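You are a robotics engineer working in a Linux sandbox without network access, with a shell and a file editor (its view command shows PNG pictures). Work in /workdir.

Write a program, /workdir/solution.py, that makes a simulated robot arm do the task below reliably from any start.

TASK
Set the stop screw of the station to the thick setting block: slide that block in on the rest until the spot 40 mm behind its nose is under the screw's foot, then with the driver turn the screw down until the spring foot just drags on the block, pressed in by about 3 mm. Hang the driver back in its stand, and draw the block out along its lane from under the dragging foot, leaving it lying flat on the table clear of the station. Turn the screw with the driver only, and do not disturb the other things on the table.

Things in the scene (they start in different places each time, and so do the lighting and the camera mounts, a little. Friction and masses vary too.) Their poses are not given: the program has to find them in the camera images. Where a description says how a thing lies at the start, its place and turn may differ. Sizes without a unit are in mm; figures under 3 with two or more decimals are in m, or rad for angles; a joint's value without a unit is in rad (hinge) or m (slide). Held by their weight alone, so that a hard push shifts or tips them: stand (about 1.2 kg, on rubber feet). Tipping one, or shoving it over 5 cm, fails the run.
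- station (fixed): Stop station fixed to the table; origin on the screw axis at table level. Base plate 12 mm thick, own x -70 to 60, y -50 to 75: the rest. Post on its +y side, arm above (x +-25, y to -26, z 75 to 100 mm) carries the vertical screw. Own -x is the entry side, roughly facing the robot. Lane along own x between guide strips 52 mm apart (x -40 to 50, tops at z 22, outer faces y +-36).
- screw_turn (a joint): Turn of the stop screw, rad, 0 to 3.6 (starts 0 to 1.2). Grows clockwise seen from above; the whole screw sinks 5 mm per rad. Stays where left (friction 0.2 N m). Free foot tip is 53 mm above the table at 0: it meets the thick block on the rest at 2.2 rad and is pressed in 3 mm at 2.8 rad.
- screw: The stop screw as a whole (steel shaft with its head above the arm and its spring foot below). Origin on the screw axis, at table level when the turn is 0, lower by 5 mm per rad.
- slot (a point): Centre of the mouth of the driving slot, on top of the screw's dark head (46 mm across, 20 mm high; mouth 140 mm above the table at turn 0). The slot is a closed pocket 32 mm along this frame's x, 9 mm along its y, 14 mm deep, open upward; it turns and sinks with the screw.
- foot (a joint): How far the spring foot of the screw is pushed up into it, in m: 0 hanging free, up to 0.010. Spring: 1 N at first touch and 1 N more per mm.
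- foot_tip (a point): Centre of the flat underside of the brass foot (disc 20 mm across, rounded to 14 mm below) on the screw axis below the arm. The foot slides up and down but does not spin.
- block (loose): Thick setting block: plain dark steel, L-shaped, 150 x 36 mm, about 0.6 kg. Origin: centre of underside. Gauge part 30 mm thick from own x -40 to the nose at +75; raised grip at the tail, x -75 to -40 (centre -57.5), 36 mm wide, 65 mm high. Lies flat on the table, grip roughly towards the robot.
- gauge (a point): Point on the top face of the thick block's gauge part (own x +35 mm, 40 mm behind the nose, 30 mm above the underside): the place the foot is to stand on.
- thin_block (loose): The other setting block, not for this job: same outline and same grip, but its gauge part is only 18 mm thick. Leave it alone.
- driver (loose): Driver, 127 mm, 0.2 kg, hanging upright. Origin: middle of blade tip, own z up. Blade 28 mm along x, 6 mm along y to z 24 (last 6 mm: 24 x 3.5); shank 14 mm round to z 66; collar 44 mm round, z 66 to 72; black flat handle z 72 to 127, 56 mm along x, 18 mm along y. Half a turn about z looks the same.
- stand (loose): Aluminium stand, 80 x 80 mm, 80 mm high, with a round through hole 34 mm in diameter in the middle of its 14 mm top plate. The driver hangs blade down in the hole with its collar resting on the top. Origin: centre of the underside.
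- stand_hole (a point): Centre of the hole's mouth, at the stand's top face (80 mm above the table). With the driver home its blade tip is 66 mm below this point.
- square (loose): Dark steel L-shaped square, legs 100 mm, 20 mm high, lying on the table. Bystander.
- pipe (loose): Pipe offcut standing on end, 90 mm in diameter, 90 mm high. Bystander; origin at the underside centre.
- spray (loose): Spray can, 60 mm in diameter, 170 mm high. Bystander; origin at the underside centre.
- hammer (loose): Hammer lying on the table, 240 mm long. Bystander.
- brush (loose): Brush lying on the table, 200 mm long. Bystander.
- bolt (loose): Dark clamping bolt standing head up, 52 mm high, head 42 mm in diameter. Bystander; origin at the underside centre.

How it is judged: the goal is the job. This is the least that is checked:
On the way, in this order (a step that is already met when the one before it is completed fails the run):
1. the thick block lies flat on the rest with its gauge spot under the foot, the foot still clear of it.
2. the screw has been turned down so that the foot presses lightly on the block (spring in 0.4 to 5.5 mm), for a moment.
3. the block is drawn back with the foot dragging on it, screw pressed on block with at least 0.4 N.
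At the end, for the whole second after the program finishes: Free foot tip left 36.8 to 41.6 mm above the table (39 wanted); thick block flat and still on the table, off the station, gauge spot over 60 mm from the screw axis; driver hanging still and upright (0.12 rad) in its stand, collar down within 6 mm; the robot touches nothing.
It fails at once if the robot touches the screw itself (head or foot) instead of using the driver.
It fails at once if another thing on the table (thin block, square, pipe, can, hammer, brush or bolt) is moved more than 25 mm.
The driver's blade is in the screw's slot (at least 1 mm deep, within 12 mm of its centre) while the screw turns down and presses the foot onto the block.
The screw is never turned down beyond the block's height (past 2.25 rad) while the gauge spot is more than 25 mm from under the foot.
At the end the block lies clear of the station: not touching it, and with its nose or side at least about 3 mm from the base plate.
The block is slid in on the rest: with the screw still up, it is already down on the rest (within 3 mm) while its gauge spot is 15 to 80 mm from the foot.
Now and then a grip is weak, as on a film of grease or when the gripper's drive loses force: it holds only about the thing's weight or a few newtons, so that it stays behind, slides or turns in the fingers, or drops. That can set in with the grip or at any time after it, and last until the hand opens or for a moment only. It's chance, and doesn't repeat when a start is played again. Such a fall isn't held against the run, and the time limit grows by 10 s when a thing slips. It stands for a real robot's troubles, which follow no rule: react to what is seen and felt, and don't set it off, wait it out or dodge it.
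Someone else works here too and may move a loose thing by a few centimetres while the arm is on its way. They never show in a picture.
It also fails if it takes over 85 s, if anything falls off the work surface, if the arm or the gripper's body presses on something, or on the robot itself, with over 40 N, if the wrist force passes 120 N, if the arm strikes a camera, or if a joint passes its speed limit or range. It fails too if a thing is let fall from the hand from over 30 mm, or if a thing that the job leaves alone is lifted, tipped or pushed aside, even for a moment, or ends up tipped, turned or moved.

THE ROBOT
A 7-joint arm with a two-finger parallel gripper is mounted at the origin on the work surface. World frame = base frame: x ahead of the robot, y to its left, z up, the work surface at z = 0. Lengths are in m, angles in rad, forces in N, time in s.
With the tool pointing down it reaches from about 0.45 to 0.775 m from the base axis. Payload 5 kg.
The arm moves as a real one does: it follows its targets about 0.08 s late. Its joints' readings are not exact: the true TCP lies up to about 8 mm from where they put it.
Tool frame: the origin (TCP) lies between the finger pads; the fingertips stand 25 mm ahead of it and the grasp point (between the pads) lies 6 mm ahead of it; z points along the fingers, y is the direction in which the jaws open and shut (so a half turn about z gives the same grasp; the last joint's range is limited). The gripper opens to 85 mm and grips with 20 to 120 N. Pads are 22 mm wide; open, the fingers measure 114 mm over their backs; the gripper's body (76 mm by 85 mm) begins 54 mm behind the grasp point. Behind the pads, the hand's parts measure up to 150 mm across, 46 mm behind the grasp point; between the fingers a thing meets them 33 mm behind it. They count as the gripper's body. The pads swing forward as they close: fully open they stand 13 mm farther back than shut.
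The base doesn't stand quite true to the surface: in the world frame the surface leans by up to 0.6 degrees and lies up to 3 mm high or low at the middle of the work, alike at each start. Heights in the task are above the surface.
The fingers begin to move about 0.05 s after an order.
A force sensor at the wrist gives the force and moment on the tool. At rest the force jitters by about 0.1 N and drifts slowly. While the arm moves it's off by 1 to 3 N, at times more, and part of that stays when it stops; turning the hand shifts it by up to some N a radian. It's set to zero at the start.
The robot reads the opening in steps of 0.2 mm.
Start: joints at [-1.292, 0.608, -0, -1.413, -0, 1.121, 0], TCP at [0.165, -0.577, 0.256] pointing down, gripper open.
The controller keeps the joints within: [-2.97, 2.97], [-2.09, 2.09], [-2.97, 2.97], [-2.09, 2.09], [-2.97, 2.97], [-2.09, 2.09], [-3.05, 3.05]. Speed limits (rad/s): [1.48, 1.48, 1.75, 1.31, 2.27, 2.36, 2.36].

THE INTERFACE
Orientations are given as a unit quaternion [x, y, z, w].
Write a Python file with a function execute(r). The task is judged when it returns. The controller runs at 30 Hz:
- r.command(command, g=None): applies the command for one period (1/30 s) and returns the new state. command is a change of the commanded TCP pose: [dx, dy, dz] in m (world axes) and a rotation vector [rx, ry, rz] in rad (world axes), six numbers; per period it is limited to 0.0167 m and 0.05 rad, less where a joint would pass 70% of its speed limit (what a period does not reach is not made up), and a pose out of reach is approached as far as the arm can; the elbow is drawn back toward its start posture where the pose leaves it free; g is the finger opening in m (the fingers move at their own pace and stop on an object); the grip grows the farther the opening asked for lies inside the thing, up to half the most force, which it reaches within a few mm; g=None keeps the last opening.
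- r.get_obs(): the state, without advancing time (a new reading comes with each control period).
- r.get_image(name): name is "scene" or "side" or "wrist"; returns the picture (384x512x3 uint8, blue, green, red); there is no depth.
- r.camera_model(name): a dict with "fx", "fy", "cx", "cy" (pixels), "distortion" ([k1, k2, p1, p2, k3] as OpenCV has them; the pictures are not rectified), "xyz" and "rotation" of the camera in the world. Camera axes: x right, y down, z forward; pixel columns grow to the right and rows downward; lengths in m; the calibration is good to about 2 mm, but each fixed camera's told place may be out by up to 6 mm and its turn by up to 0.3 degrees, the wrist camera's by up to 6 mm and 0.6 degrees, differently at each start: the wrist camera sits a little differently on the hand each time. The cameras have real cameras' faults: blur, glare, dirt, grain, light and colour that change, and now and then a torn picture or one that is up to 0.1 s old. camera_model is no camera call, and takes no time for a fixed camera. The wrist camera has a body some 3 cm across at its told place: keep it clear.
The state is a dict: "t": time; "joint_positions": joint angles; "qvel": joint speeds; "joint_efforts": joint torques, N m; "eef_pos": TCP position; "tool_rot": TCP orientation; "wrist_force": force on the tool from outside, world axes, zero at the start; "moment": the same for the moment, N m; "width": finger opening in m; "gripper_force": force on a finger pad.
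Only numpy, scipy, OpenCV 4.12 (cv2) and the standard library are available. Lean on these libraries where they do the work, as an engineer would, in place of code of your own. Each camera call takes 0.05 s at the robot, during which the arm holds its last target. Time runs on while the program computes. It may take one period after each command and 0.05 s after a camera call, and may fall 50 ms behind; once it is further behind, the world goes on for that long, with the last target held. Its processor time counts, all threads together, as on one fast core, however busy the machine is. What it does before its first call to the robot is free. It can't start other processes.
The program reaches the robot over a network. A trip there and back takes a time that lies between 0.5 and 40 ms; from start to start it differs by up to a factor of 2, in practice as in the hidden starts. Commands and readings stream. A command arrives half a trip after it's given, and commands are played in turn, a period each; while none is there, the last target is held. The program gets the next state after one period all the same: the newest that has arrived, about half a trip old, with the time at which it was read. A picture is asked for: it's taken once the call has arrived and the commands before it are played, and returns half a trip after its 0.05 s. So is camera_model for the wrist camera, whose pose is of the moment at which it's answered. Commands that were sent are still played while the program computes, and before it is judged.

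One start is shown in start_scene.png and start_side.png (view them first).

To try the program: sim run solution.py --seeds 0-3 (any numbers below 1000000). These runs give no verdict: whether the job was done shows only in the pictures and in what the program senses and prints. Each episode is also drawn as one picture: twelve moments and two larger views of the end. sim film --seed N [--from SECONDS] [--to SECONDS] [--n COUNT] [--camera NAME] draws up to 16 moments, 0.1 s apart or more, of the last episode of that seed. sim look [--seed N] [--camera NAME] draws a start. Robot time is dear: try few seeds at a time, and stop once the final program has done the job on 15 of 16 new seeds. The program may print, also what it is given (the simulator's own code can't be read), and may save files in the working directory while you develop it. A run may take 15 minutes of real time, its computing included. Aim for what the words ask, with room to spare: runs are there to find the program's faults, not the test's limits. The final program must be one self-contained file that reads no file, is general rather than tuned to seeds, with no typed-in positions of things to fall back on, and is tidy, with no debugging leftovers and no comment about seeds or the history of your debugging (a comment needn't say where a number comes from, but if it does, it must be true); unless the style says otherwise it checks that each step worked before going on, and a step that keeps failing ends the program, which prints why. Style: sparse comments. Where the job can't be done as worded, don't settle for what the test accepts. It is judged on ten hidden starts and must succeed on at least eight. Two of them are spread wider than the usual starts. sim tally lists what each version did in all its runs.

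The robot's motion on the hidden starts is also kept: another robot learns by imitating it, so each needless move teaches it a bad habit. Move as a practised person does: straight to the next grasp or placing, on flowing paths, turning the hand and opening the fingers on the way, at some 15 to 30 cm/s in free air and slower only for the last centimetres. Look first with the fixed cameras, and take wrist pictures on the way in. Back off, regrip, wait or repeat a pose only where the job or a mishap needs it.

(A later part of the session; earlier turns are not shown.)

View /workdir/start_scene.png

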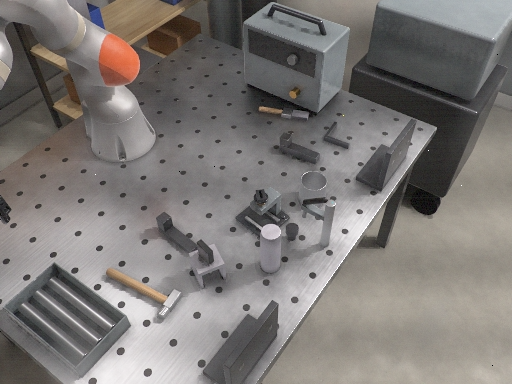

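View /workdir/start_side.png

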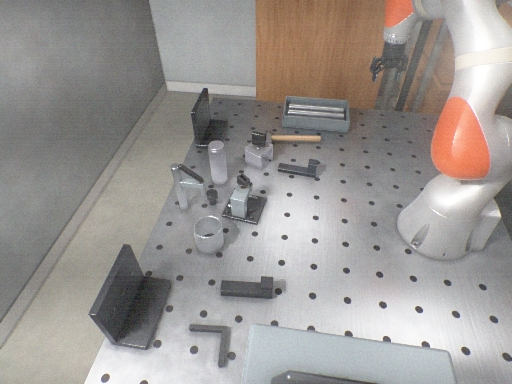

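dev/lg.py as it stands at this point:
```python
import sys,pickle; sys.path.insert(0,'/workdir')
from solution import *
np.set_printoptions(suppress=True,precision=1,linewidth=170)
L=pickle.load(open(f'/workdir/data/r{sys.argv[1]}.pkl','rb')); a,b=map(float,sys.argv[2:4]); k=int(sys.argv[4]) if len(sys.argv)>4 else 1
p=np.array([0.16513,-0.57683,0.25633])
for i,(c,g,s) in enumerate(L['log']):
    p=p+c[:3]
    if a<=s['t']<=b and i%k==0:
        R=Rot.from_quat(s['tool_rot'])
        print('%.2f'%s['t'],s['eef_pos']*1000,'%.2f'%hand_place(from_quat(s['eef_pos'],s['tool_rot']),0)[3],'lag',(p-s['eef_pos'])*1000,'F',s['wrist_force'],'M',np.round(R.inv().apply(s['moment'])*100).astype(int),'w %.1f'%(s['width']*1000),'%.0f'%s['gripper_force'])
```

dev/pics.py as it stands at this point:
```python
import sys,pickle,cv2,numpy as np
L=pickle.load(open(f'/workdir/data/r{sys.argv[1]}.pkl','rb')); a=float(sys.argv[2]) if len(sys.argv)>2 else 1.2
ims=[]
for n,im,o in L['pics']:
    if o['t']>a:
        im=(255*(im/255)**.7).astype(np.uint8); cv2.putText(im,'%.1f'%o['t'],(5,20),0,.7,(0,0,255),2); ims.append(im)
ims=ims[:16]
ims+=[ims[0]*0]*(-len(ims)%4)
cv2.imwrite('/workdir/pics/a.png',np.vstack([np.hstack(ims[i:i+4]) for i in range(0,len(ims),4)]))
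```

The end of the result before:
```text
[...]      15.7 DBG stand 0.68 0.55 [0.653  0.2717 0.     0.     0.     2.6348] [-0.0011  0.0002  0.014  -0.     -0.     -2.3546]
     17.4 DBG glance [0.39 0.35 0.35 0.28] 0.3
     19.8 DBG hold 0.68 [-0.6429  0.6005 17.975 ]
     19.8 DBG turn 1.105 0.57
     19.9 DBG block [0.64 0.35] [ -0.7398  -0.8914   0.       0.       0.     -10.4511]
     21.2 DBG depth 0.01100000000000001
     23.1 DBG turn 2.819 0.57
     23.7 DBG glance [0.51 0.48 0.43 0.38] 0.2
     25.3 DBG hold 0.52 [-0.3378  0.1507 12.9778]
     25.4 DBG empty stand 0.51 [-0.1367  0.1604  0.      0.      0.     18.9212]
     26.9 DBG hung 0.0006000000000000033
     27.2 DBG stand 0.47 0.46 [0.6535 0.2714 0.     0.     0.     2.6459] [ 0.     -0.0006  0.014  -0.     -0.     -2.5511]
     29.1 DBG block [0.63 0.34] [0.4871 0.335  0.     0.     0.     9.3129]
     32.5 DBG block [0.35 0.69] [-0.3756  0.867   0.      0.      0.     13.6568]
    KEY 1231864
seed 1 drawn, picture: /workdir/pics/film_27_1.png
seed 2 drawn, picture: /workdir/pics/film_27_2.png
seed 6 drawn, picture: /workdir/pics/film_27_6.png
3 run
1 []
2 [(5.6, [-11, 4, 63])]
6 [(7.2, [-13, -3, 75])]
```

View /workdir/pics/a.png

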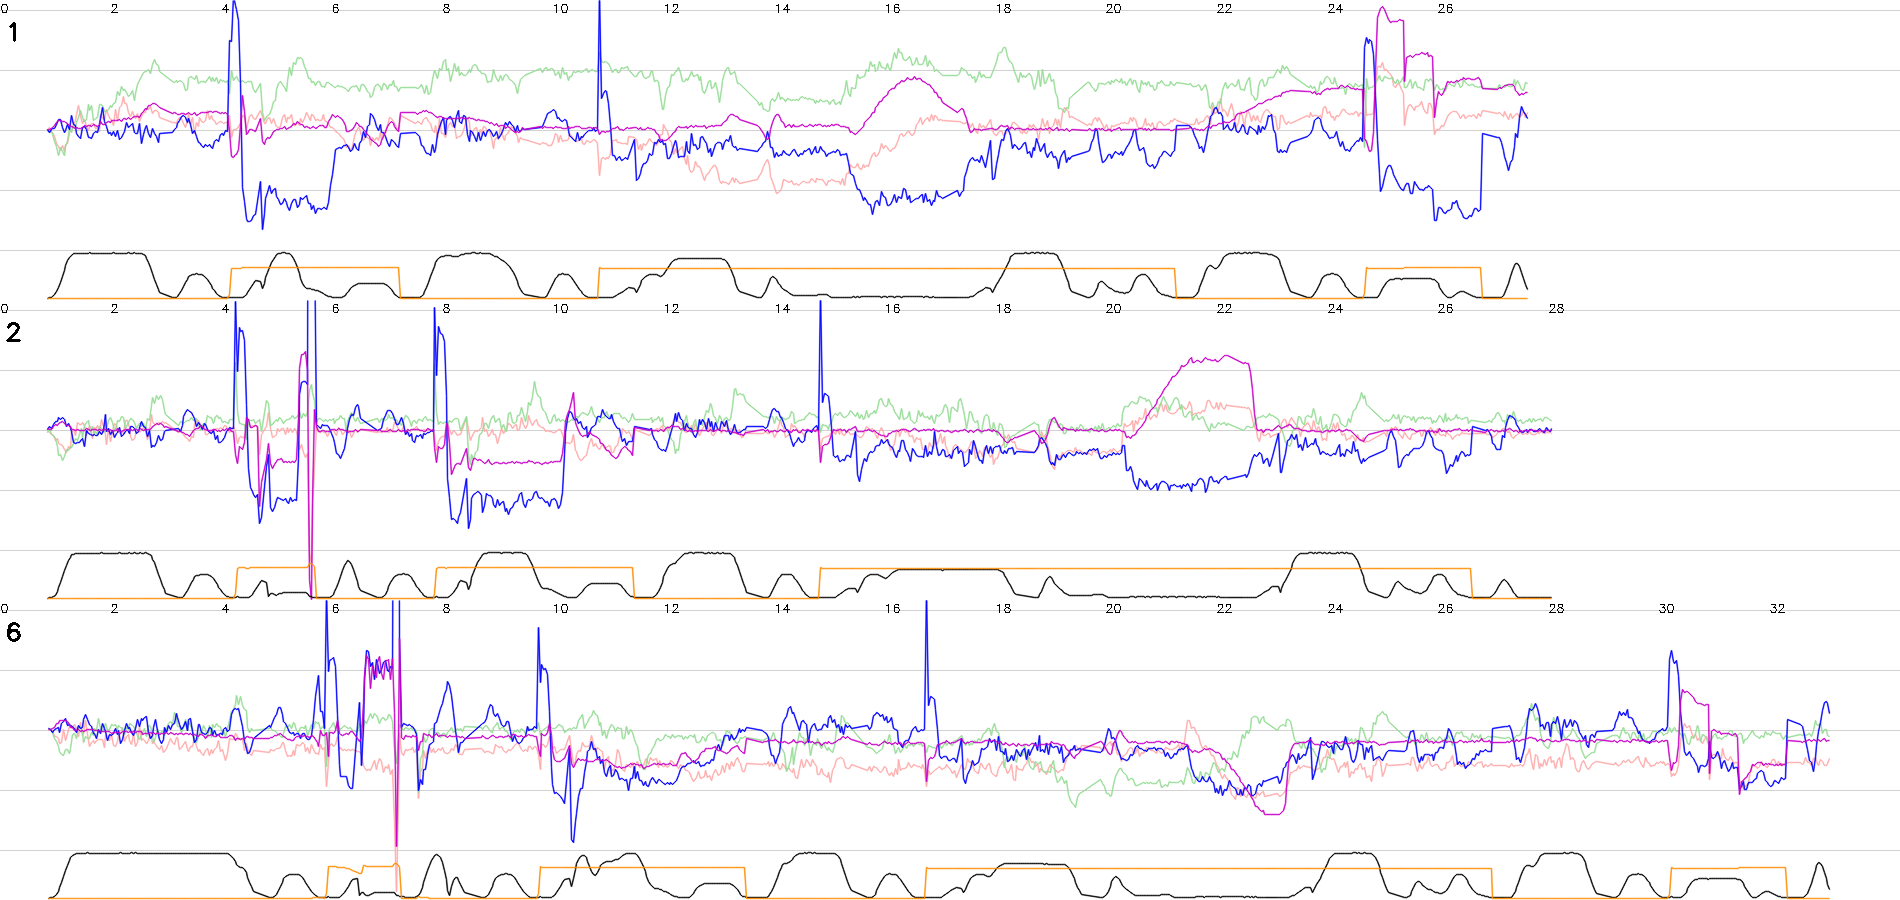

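```bash
cd /workdir/dev; python3 lg.py 2 4.2 5.8; echo; python3 lg.py 6 5.4 8.2; python3 lg.py 6 9.4 10.8 2; cd ..; sim film --seed 6 --from 5 --to 11 --n 16 --camera wrist;  sim tally
```

```text
4.22 [ 457.3 -199.8   57.9] -0.24 lag [ 0. -0.  0.] F [0.3 0.8 0.1] M [ 0 -1  1] w 40.7 0
4.26 [ 457.3 -199.8   57.9] -0.24 lag [ 0. -0.  0.] F [-0.1  5.7 10.7] M [ 74 -20   7] w 35.9 9
4.29 [ 457.5 -199.9   58.1] -0.24 lag [-0.1  0.  -0.2] F [-1.1  1.6  4.9] M [ 25 -28  -2] w 35.2 59
4.33 [ 457.5 -199.9   58.1] -0.24 lag [-0.1  0.1 -0.2] F [-0.6  0.5  8.6] M [ 10 -14  -3] w 35.2 60
4.36 [ 457.5 -199.9   58.1] -0.24 lag [-0.1  0.1 -0.2] F [-0.5  0.5  8.2] M [ 12 -15  -3] w 35.2 60
4.39 [ 457.5 -199.9   58.1] -0.24 lag [-0.1  0.  -0.1] F [-0.6  0.5  8.3] M [ 12 -16  -2] w 35.2 60
4.42 [ 457.4 -199.9   58.1] -0.24 lag [-0.1  0.1  0. ] F [-0.6  0.4  7.5] M [ 10 -11  -3] w 35.2 60
4.46 [ 457.5 -199.9   58.1] -0.24 lag [-0.1  0.   0.5] F [ 0.4 -0.8  2.2] M [-8 11 -1] w 35.2 60
4.49 [ 457.4 -199.9   58.2] -0.24 lag [-0.1  0.   1.3] F [ 0.6  0.9 -3.2] M [3 9 1] w 35.2 60
4.53 [ 457.3 -199.8   58.5] -0.24 lag [ 0.  -0.1  2.5] F [ 0.2  0.8 -4.8] M [1 2 2] w 35.2 60
4.56 [ 457.2 -199.8   59.1] -0.24 lag [ 0.1 -0.1  4. ] F [ 0.4  0.8 -5.1] M [2 2 1] w 35.2 60
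4.59 [ 457.1 -199.7   60.2] -0.24 lag [ 0.1 -0.1  5.7] F [ 0.3  0.9 -5.4] M [2 3 0] w 35.2 60
4.62 [ 457.1 -199.7   62. ] -0.24 lag [0.2 0.  7.5] F [ 0.3  0.5 -5.6] M [2 3 0] w 35.2 60
4.66 [ 457.1 -199.7   64.4] -0.24 lag [0.3 0.5 9.1] F [ 0.3  0.7 -5.4] M [1 3 0] w 35.2 60
4.69 [ 457.  -199.5   67.4] -0.24 lag [ 0.6  1.4 10.3] F [-2.1  0.9 -7.8] M [ -2 -64   2] w 35.2 60
4.72 [ 457.1 -199.2   70.9] -0.24 lag [ 1.   3.  10.9] F [-0.3 -0.1 -7.3] M [ -9 -44   0] w 35.2 61
4.83 [ 457.9 -196.7   80.1] -0.24 lag [-0.3 -0.7 -2. ] F [ 0.3  2.4 -3. ] M [ 12 -25  -1] w 35.2 61
4.86 [ 458.1 -196.6   80.5] -0.24 lag [-0.5 -0.8 -2.4] F [ 1.4  2.2 -2. ] M [ 14 -11  -2] w 35.2 61
4.89 [ 457.9 -196.9   79.6] -0.24 lag [-0.3 -0.5 -1.7] F [ 0.1  0.4 -6.4] M [ -1 -28   1] w 35.2 61
4.92 [ 457.6 -197.1   78.7] -0.24 lag [ 0.  -0.3 -1.2] F [-0.7  0.4 -6.8] M [ -4 -32   0] w 35.2 61
4.96 [ 457.4 -197.2   78.1] -0.24 lag [ 0.2 -0.2 -1.4] F [-0.5  0.7 -6.5] M [ -2 -29   0] w 35.2 61
4.99 [ 457.4 -197.3   77.6] -0.24 lag [ 0.2 -0.1 -1.8] F [-0.3  0.8 -5.9] M [  0 -26   1] w 35.2 61
5.03 [ 457.4 -197.3   76.9] -0.24 lag [ 0.2 -0.1 -2.3] F [ 0.1  0.7 -5.6] M [ -1 -25   1] w 35.2 61
5.06 [ 457.4 -197.3   76.1] -0.24 lag [ 0.2 -0.1 -2.6] F [-0.1  1.  -5.7] M [  1 -25   0] w 35.2 61
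5.09 [ 457.4 -197.3   75.1] -0.24 lag [ 0.2 -0.  -2.8] F [ 0.1  0.8 -5.8] M [  0 -24   1] w 35.2 61
5.12 [ 457.4 -197.3   74. ] -0.24 lag [ 0.2 -0.1 -2.9] F [ 0.1  0.5 -5.9] M [ -1 -27   1] w 35.2 61
5.16 [ 457.4 -197.3   72.9] -0.24 lag [ 0.2 -0.1 -3. ] F [-0.4  0.8 -5.7] M [ -1 -26   1] w 35.2 61
5.19 [ 457.4 -197.3   71.8] -0.24 lag [ 0.2 -0.1 -3. ] F [ 0.2  0.8 -6.1] M [  0 -27   0] w 35.2 61
5.22 [ 457.4 -197.3   70.6] -0.24 lag [ 0.2 -0.1 -3. ] F [-0.2  0.9 -6.1] M [  0 -27   0] w 35.2 61
5.26 [ 457.4 -197.3   69.4] -0.24 lag [ 0.2 -0.1 -3. ] F [ 0.1  1.  -5.7] M [  1 -27   0] w 35.2 61
5.29 [ 457.5 -197.3   68.3] -0.24 lag [ 0.2 -0.1 -3. ] F [-0.2  1.2 -5.9] M [  0 -26   0] w 35.2 61
5.33 [ 457.4 -197.3   67.1] -0.24 lag [ 0.2 -0.1 -3. ] F [ 0.1  1.  -5.8] M [  1 -27   1] w 35.2 61
5.36 [ 457.4 -197.3   65.9] -0.24 lag [ 0.3 -0.1 -3. ] F [-0.2  1.  -5.9] M [ -1 -25   1] w 35.2 61
5.39 [ 457.4 -197.3   64.8] -0.24 lag [ 0.2 -0.1 -3. ] F [-0.9  1.3 -2.4] M [ 3  9 -1] w 35.2 61
5.42 [ 457.6 -197.3   63.6] -0.24 lag [ 0.1 -0.  -3. ] F [-1.7  1.5  3. ] M [ 7 51  0] w 35.2 62
5.46 [ 457.7 -197.4   62.6] -0.24 lag [-0.1  0.  -3. ] F [-1.2  1.   3.9] M [ 5 63  1] w 35.2 62
5.49 [ 457.8 -197.4   61.5] -0.24 lag [-0.1  0.1 -2.7] F [-1.9  1.4  4. ] M [ 6 63  3] w 35.2 62
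5.53 [ 457.8 -197.4   60.5] -0.24 lag [-0.1  0.1 -2.2] F [-2.3  1.2  4. ] M [11 66  1] w 35.2 62
5.56 [ 457.8 -197.4   59.6] -0.24 lag [-0.1  0.  -1.6] F [-2.   1.4  3.8] M [11 50  2] w 35.2 62
5.59 [ 457.9 -197.5   59.2] -0.24 lag [-0.2  0.1 -1.3] F [-10.3   3.3  62.4] M [  84 -125   -4] w 35.2 69
5.62 [ 458.1 -197.6   59.2] -0.24 lag [-0.2  0.1  0. ] F [-11.1   3.8  63.5] M [  95 -141   -6] w 35.2 69
5.66 [ 458.2 -197.6   59.3] -0.24 lag [-0.3  0.1 -0.1] F [-6.7  3.1 38.6] M [ 82 -60  -8] w 35.2 67
5.69 [ 458.3 -197.6   59.5] -0.24 lag [-0.4  0.1 -0.2] F [-3.   2.4 16.4] M [52 17 -8] w 35.2 64
5.72 [ 458.1 -197.5   59.4] -0.24 lag [-0.3  0.  -0.1] F [0.3 0.6 0.5] M [-3  3  0] w 38.7 0
5.76 [ 457.9 -197.5   59.3] -0.24 lag [-0.1  0.  -0.1] F [-0.1  0.9  0.3] M [ 0 -1  1] w 43.4 0
5.79 [ 457.9 -197.5   59.3] -0.24 lag [-0. -0. -0.] F [-0.2  0.9  0.1] M [-1 -1 -1] w 48.4 0

5.40 [568.2 213.7  85.9] -0.60 lag [  0.    0.1 -11.9] F [-1.3 -0.2 -0.3] M [-3 -5  3] w 53.9 0
5.43 [568.1 213.8  81.3] -0.60 lag [  0.1   0.  -10.7] F [-1.3  0.2 -0.7] M [-3 -5  2] w 53.9 0
5.47 [568.1 213.8  77. ] -0.60 lag [ 0.1  0.1 -9.2] F [-1.   0.2 -0.3] M [-4 -5  1] w 53.9 0
5.50 [568.1 213.8  73.3] -0.60 lag [ 0.1  0.  -7.6] F [-1.2  0.1 -0.3] M [-5 -5  3] w 53.9 0
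5.53 [568.1 213.9  70.1] -0.60 lag [ 0.1  0.  -5.9] F [-1.8  0.4 -0.5] M [-4 -5  2] w 53.9 0
5.57 [568.  213.8  67.6] -0.60 lag [ 0.2  0.  -4.3] F [-1.5 -0.5 -0.8] M [-4 -5  2] w 53.9 0
5.60 [568.  213.8  65.6] -0.60 lag [ 0.1  0.  -3. ] F [-1.9 -0.1 -0.8] M [-3 -6  2] w 53.9 0
5.63 [568.  213.8  64.2] -0.60 lag [ 0.2  0.  -1.9] F [-1.2  0.4 -0.4] M [-3 -5  1] w 53.9 0
5.67 [568.  213.8  63.3] -0.60 lag [ 0.1 -0.  -1. ] F [-1.6  0.1  0.9] M [ 4 -5  1] w 53.9 0
5.70 [568.1 213.9  62.8] -0.60 lag [ 0.1 -0.  -0.5] F [-1.9  0.7  2.8] M [15 -8  2] w 53.9 1
5.73 [568.2 213.9  62.5] -0.60 lag [ 0.  -0.  -0.3] F [-2.   0.6  3.9] M [ 21 -11  -1] w 53.9 2
5.77 [568.2 213.9  62.5] -0.60 lag [-0.  -0.1 -0.2] F [-2.   0.6  4.5] M [ 22 -14  -1] w 53.9 2
5.80 [568.3 213.9  62.4] -0.60 lag [-0.1 -0.1 -0.1] F [-1.2  0.   1.5] M [7 0 2] w 50.4 1
5.83 [568.3 213.9  62.4] -0.60 lag [-0.1 -0.1 -0.1] F [-1.6  0.3  1.5] M [ 2 -4  2] w 45.8 0
5.87 [568.2 213.9  62.3] -0.60 lag [-0.1 -0.1 -0.1] F [-1.5  0.2  0.2] M [-1 -5  3] w 40.7 0
5.90 [568.2 213.9  62.3] -0.60 lag [ 0. -0. -0.] F [-4.7 -3.  11.4] M [-73  -2  19] w 35.9 10
5.93 [568.4 213.9  62.5] -0.60 lag [-0.2 -0.1 -0.2] F [-2.7 -0.3  4.8] M [-28 -22   1] w 35.2 62
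5.97 [568.4 213.9  62.5] -0.60 lag [-0.2 -0.1 -0.2] F [-1.4  0.1  5.8] M [-2 -2  3] w 35.2 62
6.00 [568.4 213.9  62.5] -0.60 lag [-0.2 -0.1 -0.2] F [-1.1  0.3  5.9] M [-3 -2  4] w 35.2 62
6.03 [568.4 213.9  62.5] -0.60 lag [-0.2 -0.1 -0.2] F [-1.3  0.6  6. ] M [-4 -3  3] w 35.2 62
6.07 [568.3 213.9  62.5] -0.60 lag [-0.2 -0.1  0. ] F [-1.2  0.1  5.3] M [-1  0  2] w 35.2 62
6.10 [568.3 213.9  62.5] -0.60 lag [-0.2 -0.1  0.4] F [-0.5  0.4  1.3] M [15  8 -1] w 35.2 62
6.13 [568.2 213.9  62.5] -0.60 lag [-0.1 -0.1  1.2] F [-1.6  0.2 -2.9] M [ 2 -3  1] w 35.2 61
6.17 [568.1 213.8  62.8] -0.60 lag [ 0.1 -0.   2.5] F [-1.5  0.1 -3.9] M [ 0 -4  3] w 35.2 61
6.20 [568.  213.8  63.4] -0.60 lag [ 0.1 -0.   4. ] F [-1.7  0.2 -3.9] M [-1 -5  3] w 35.2 61
6.23 [568.  213.8  64.5] -0.60 lag [ 0.2 -0.   5.8] F [-1.6  0.3 -3.9] M [ 0 -3  3] w 35.2 60
6.27 [568.  213.7  66.2] -0.60 lag [ 0.2 -0.1  7.7] F [-1.7  0.2 -3.9] M [-2 -3  2] w 35.2 60
6.30 [567.9 213.7  68.6] -0.60 lag [ 0.2 -0.1  9.8] F [-1.6  0.1 -4.7] M [-2 -3  3] w 35.2 59
6.33 [567.9 213.6  71.8] -0.60 lag [ 0.2 -0.1 12. ] F [-1.7  0.2 -4.9] M [-2 -1  1] w 35.2 57
6.37 [567.9 213.5  75.8] -0.60 lag [ 0.2 -0.1 14.1] F [-1.7 -0.  -4.8] M [-3 -1  2] w 35.2 55
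6.47 [568.2 213.5  87.8] -0.60 lag [-0.2 -0.1 -2.8] F [-1.8 -0.1  0.4] M [-3 -7  3] w 35.2 50
6.50 [568.4 213.6  88.3] -0.60 lag [-0.4 -0.1 -3.4] F [-1.8  0.5  2.3] M [ 1 -9  3] w 35.2 50
6.53 [568.4 213.6  87.1] -0.60 lag [-0.3 -0.1 -2.4] F [-2.1  0.3 -3. ] M [ 1 -6  1] w 35.2 49
6.57 [568.1 213.5  85.9] -0.60 lag [-0.1 -0.  -1.6] F [-3.   0.2  0.2] M [ 0 22  0] w 34.9 65
6.60 [568.1 213.5  85.3] -0.60 lag [-0.  -0.1 -1.7] F [-3.2  0.8  4.1] M [-6 45  3] w 34.9 66
6.63 [568.1 213.5  84.7] -0.60 lag [-0.1 -0.  -2.1] F [-3.4  0.6  6.6] M [-12  62   5] w 34.9 63
6.67 [568.2 213.6  84.1] -0.60 lag [-0.1 -0.1 -2.6] F [-3.3  0.9  6.5] M [-7 59  4] w 34.9 63
6.70 [568.2 213.5  83.3] -0.60 lag [-0.2 -0.  -3. ] F [-3.4  1.3  5.3] M [ 1 35  0] w 34.9 62
6.73 [568.2 213.6  82.3] -0.60 lag [-0.2 -0.1 -3.2] F [-2.9  1.   5.6] M [-7 53  3] w 34.9 62
6.77 [568.3 213.6  81.3] -0.60 lag [-0.2 -0.1 -3.3] F [-2.5  1.4  4.2] M [ 0 47  4] w 34.9 62
6.80 [568.3 213.6  80.1] -0.60 lag [-0.2 -0.1 -3.3] F [-3.3  1.2  5.9] M [-1 43  1] w 34.9 62
6.83 [568.2 213.6  79. ] -0.60 lag [-0.2 -0.1 -3.3] F [-2.9  1.   5.5] M [-5 56  4] w 34.9 62
6.87 [568.2 213.7  77.8] -0.60 lag [-0.2 -0.1 -3.3] F [-2.4  0.5  4.7] M [-10  61   4] w 34.9 62
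6.90 [568.2 213.6  76.6] -0.60 lag [-0.1 -0.1 -3.3] F [-2.6  1.   5. ] M [ 7 47  0] w 34.9 62
6.93 [568.2 213.7  75.4] -0.60 lag [-0.1 -0.1 -3.3] F [-3.6  1.1  5.7] M [ 1 42 -2] w 34.9 62
6.97 [568.2 213.7  74.3] -0.60 lag [-0.2 -0.1 -3.3] F [-3.   0.8  5.8] M [-3 58  3] w 34.9 62
7.00 [568.2 213.8  73.1] -0.60 lag [-0.2 -0.1 -3.3] F [-3.2  0.9  5. ] M [-9 58  4] w 34.9 62
7.03 [568.3 213.7  71.9] -0.60 lag [-0.2 -0.1 -3.3] F [-2.8  1.3  4.9] M [ 4 59 -1] w 34.9 62
7.07 [568.3 213.7  70.8] -0.60 lag [-0.2 -0.1 -3.3] F [-3.7  1.2  5.3] M [ 0 42  0] w 34.9 62
7.10 [568.2 213.8  69.6] -0.60 lag [-0.2 -0.1 -3.3] F [-3.3  0.7  5.2] M [-9 60  3] w 34.9 62
7.13 [568.3 213.8  68.4] -0.60 lag [-0.2 -0.1 -3.3] F [-7.6 -1.7 44.3] M [-8 14  1] w 35.1 69
7.17 [568.6 214.   68.1] -0.60 lag [-0.3 -0.3  0.4] F [-13.4  -2.8  75.5] M [-165  -97   34] w 35.1 70
7.20 [569.1 214.1  68.3] -0.60 lag [-0.8 -0.4  0.1] F [-5.7 -0.5 40.5] M [-75  -6  22] w 35.1 66
7.23 [569.  214.1  68.5] -0.60 lag [-0.8 -0.4 -0.1] F [-0.3  0.4  7.6] M [27 76 -4] w 35.1 61
7.27 [568.7 213.9  68.5] -0.60 lag [-0.4 -0.2 -0.1] F [-1.9  0.2  0.2] M [-4 -6  2] w 38.6 0
7.30 [568.4 213.8  68.4] -0.60 lag [-0.1 -0.1 -0. ] F [-2.1 -0.1  0.6] M [-5 -8  3] w 43.4 0
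7.33 [568.3 213.7  68.4] -0.60 lag [-0.1 -0.   0. ] F [-1.6  0.2  0.5] M [-4 -5  1] w 48.3 0
7.37 [568.3 213.8  68.4] -0.60 lag [-0. -0. -0.] F [-1.7  0.1  0.4] M [-5 -5  2] w 53.1 0
7.40 [568.3 213.8  68.4] -0.60 lag [-0. -0. -0.] F [-1.6  0.   0.5] M [-5 -5  3] w 58.1 0
7.43 [568.3 213.8  68.4] -0.60 lag [ 0.  -0.   0.1] F [-1.6  0.2  0.3] M [-4 -6  2] w 59.8 0
7.47 [568.3 213.8  68.4] -0.60 lag [ 0.  -0.   0.4] F [-1.5 -0.   0.3] M [-4 -5  3] w 60.0 0
7.50 [568.3 213.8  68.5] -0.60 lag [-0.  -0.   1.1] F [-1.8  0.   0. ] M [-2 -6  2] w 63.5 0
7.53 [568.2 213.8  68.7] -0.60 lag [ 0.  -0.1  2.5] F [-1.5 -0.1 -0.4] M [-2 -5  3] w 68.1 0
7.57 [568.2 213.7  69.4] -0.60 lag [ 0.1 -0.   4.7] F [-5.7 -5.2 -5. ] M [-139  -17    3] w 72.8 3
7.60 [567.9 213.5  70.5] -0.60 lag [0.3 0.1 7.5] F [-3.5 -2.4 -4.2] M [-71 -10   3] w 77.2 1
7.63 [567.8 213.4  72.6] -0.60 lag [ 0.4  0.1 10.7] F [-3.1 -2.  -4.6] M [-66  -9   1] w 81.5 1
7.67 [567.8 213.4  75.9] -0.60 lag [ 0.4  0.  14.1] F [-1.7 -0.6 -3.3] M [-31  -3   3] w 84.5 1
7.70 [567.8 213.3  80.3] -0.60 lag [ 0.4  0.  17.3] F [-2.4 -1.  -3.3] M [-45  -4   4] w 85.0 1
7.73 [567.8 213.2  86.1] -0.60 lag [ 0.3 -0.1 20.1] F [-1.7 -0.7 -2.1] M [-11  -5   3] w 85.0 0
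7.77 [567.9 213.2  92.9] -0.60 lag [ 0.2 -0.1 22.2] F [-1.4 -0.  -1.2] M [-2 -4  1] w 85.0 0
7.80 [568.  213.2 100.8] -0.60 lag [ 0.1 -0.2 23.7] F [-1.9  0.1 -1.2] M [-2 -6  2] w 85.0 0
7.83 [568.  213.1 109.3] -0.60 lag [ 0.1 -0.3 24.4] F [-1.5  0.1 -1. ] M [-2 -5  3] w 85.0 0
7.87 [568.1 213.  118.2] -0.60 lag [-0.  -0.3 24.4] F [-1.8 -0.2  0.5] M [-3 -5  2] w 85.0 0
7.90 [568.1 212.9 127.3] -0.60 lag [-0.1 -0.3 23.4] F [-1.8 -0.2  0.6] M [-3 -3  2] w 85.0 0
7.93 [568.2 212.8 136.2] -0.60 lag [-0.1 -0.2 21.2] F [-1.6 -0.2  1.2] M [-3 -5  1] w 85.0 0
7.97 [568.3 212.8 144.6] -0.60 lag [-0.2 -0.2 17.6] F [-1.7 -0.6  1.8] M [-4 -5  3] w 85.0 0
8.00 [568.3 212.7 151.9] -0.60 lag [-0.3 -0.1 12.7] F [-1.4 -0.3  2.2] M [-3 -4  2] w 85.0 0
8.03 [568.4 212.8 157.7] -0.60 lag [-0.3 -0.1  6.9] F [-1.9 -0.3  3. ] M [-2 -5  3] w 85.0 0
8.07 [568.5 212.8 161.5] -0.60 lag [-0.4 -0.   0.9] F [-2.  -0.5  3.4] M [-3 -5  2] w 85.0 0
8.10 [568.5 212.8 163.1] -0.60 lag [-0.4  0.  -4.6] F [-2.  -0.2  4. ] M [-3 -6  2] w 85.0 0
8.13 [568.6 212.9 162.6] -0.60 lag [-0.4  0.1 -8.8] F [-1.9 -0.1  3.7] M [-3 -5  3] w 85.0 0
8.17 [568.6 213.  160.2] -0.60 lag [ -0.4   0.1 -11.2] F [-1.5  0.2  2.9] M [-3 -5  2] w 85.0 0
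8.20 [568.5 213.1 156.5] -0.60 lag [ -0.3   0.1 -11.8] F [-1.7 -0.2  1.4] M [-4 -6  3] w 85.0 0
9.40 [569.1 213.9  67.5] -0.59 lag [ 0.1  0.  -4.4] F [-1.3 -0.2 -1.1] M [-3 -5  2] w 53.9 0
9.47 [569.  214.   64.1] -0.59 lag [ 0.2 -0.  -1.9] F [-1.8 -0.  -0.6] M [-4 -6  2] w 53.9 0
9.53 [569.1 213.9  62.6] -0.59 lag [ 0.1 -0.  -0.5] F [-1.8 -0.1  0.3] M [-3 -5  1] w 53.9 0
9.60 [569.1 213.9  62.1] -0.59 lag [ 0.1 -0.  -0. ] F [-1.4 -0.   0.1] M [-3 -5  1] w 53.9 0
9.67 [569.1 213.9  62.1] -0.60 lag [0. 0. 0.] F [-1.4 -0.2  0.3] M [-3 -6  1] w 45.8 0
9.73 [569.2 214.   62.1] -0.59 lag [ 0. -0.  0.] F [-2.   0.7  8.5] M [ 15 -15  13] w 35.9 8
9.80 [569.4 214.   62.3] -0.60 lag [-0.2 -0.1 -0.2] F [-1.2 -0.2  5.5] M [ 5 -3  2] w 35.2 62
9.87 [569.4 214.   62.2] -0.60 lag [-0.2 -0.1 -0.1] F [-1.4  0.1  5.1] M [ 5 -4  2] w 35.2 62
9.93 [569.3 214.   62.3] -0.59 lag [-0.2 -0.1  0.4] F [-0.6  0.2  1.5] M [15  5 -1] w 35.2 62
10.00 [569.1 213.9  62.6] -0.59 lag [ 0.1 -0.   2.5] F [-1.5  0.1 -4.5] M [ -2 -17   3] w 35.2 61
10.07 [568.9 213.8  64.2] -0.60 lag [ 0.3 -0.   5.8] F [-1.9  0.2 -5.2] M [ -4 -27   4] w 35.2 61
10.13 [568.8 213.7  68.4] -0.59 lag [ 0.3 -0.1  9.9] F [-1.6  0.3 -5.6] M [ -3 -27   3] w 35.2 61
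10.20 [568.8 213.6  75.5] -0.59 lag [ 0.3 -0.1 14.2] F [-1.6 -0.2 -6.1] M [ -5 -24   2] w 35.2 61
10.33 [569.1 213.5  89.9] -0.59 lag [-0.  -0.1 14.1] F [-1.7  0.1 -9.1] M [ -3 -28   2] w 35.2 61
10.40 [568.6 213.2  99.8] -0.59 lag [ 0.4 -0.1 20.9] F [-2.7  0.2 -7.7] M [ -4 -28   4] w 35.2 61
10.47 [568.7 213.1 114.9] -0.59 lag [ 0.2 -0.3 23.8] F [-1.7  0.8 -5.6] M [ -2 -24   3] w 35.2 61
10.53 [568.8 212.9 132.3] -0.59 lag [-0.1 -1.2 23.3] F [-1.   1.3 -4.9] M [ -1 -25   3] w 35.2 61
10.60 [568.7 212.  149.3] -0.59 lag [-1.  -3.9 18.7] F [-1.3  0.5 -2.6] M [  3 -24   3] w 35.2 61
10.67 [568.  209.3 163.2] -0.57 lag [-2.2 -8.3 10.9] F [-1.3  1.1 -1.6] M [ 10 -26   3] w 35.2 61
10.73 [566.5 203.3 171.4] -0.54 lag [ -3.5 -13.    2.4] F [-1.1  1.7 -1.6] M [ 11 -27   3] w 35.2 61
10.80 [564.  194.  173.3] -0.49 lag [ -4.4 -16.4  -3.8] F [-1.5  1.2 -2.4] M [  8 -25   4] w 35.2 61
picture: /workdir/pics/part_0_6.png
version 1, dev/grab.py: 2 runs, on seeds 0-1; peak wrist force 0 N, highest fall 0 mm, largest shift of a thing to be left alone 0 mm
version 2, dev/grab.py: 12 runs, on seeds 0-11; peak wrist force 0 N, highest fall 0 mm, largest shift of a thing to be left alone 0 mm
version 3, dev/explore.py: 2 runs, on seeds 1,7; peak wrist force 4 N, highest fall 0 mm, largest shift of a thing to be left alone 0 mm
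version 4, dev/logged.py: 1 runs, on seeds 7; peak wrist force 22 N, highest fall 0 mm, largest shift of a thing to be left alone 0 mm
version 5, dev/logged.py: 1 runs, on seeds 7; peak wrist force 69 N, highest fall 0 mm, largest shift of a thing to be left alone 0 mm
version 6, dev/logged.py: 6 runs, on seeds 1-6; peak wrist force 30 N, highest fall 0 mm, largest shift of a thing to be left alone 0 mm
version 7, dev/logged.py: 3 runs, on seeds 1-2,6; peak wrist force 56 N, highest fall 0 mm, largest shift of a thing to be left alone 0 mm
The program as it stands hasn't run.
```

View /workdir/pics/part_0_6.png

```bash
cd /workdir; sim film --seed 1 --from 23 --to 28.5 --n 12 --camera scene; cd dev; python3 pics.py 2 26
```

View /workdir/pics/a.png

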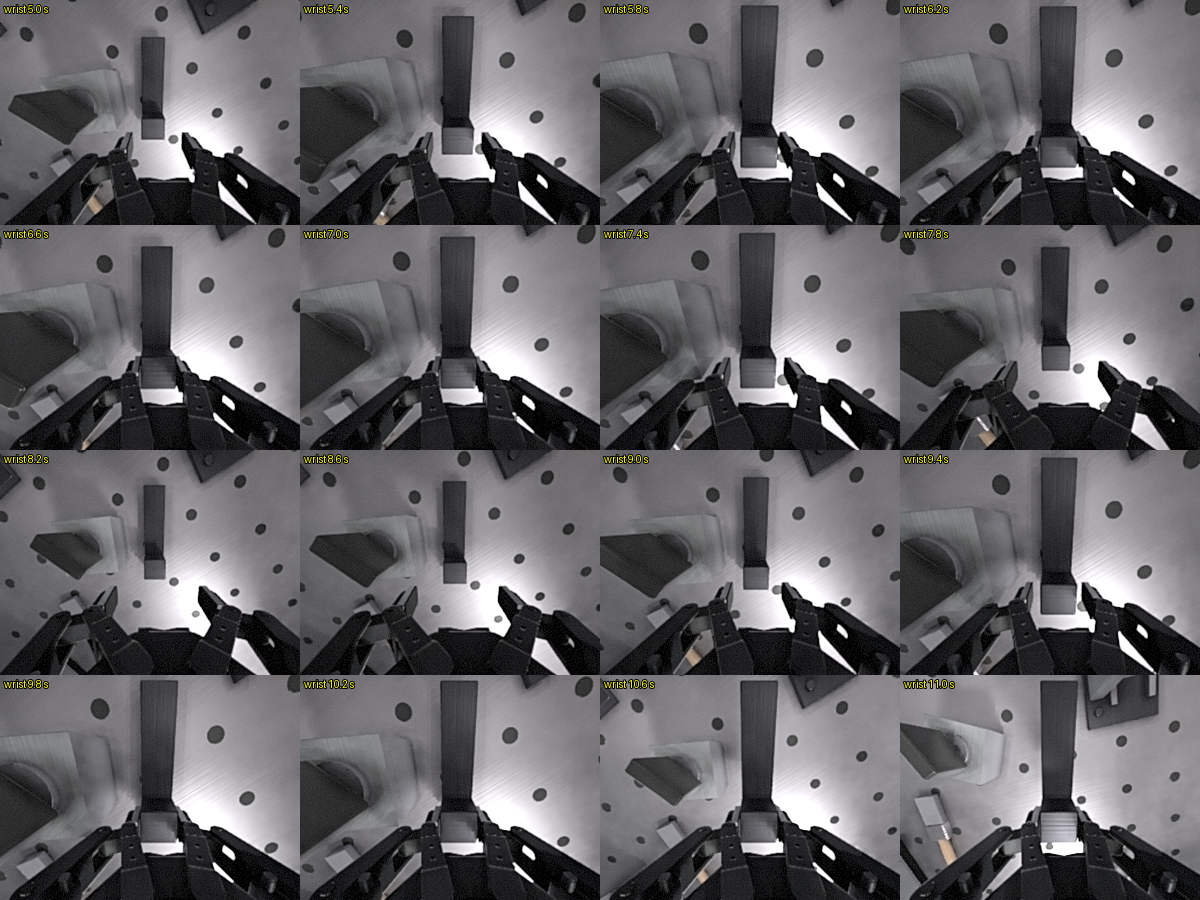

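```text
picture: /workdir/pics/part_1_1.png
```

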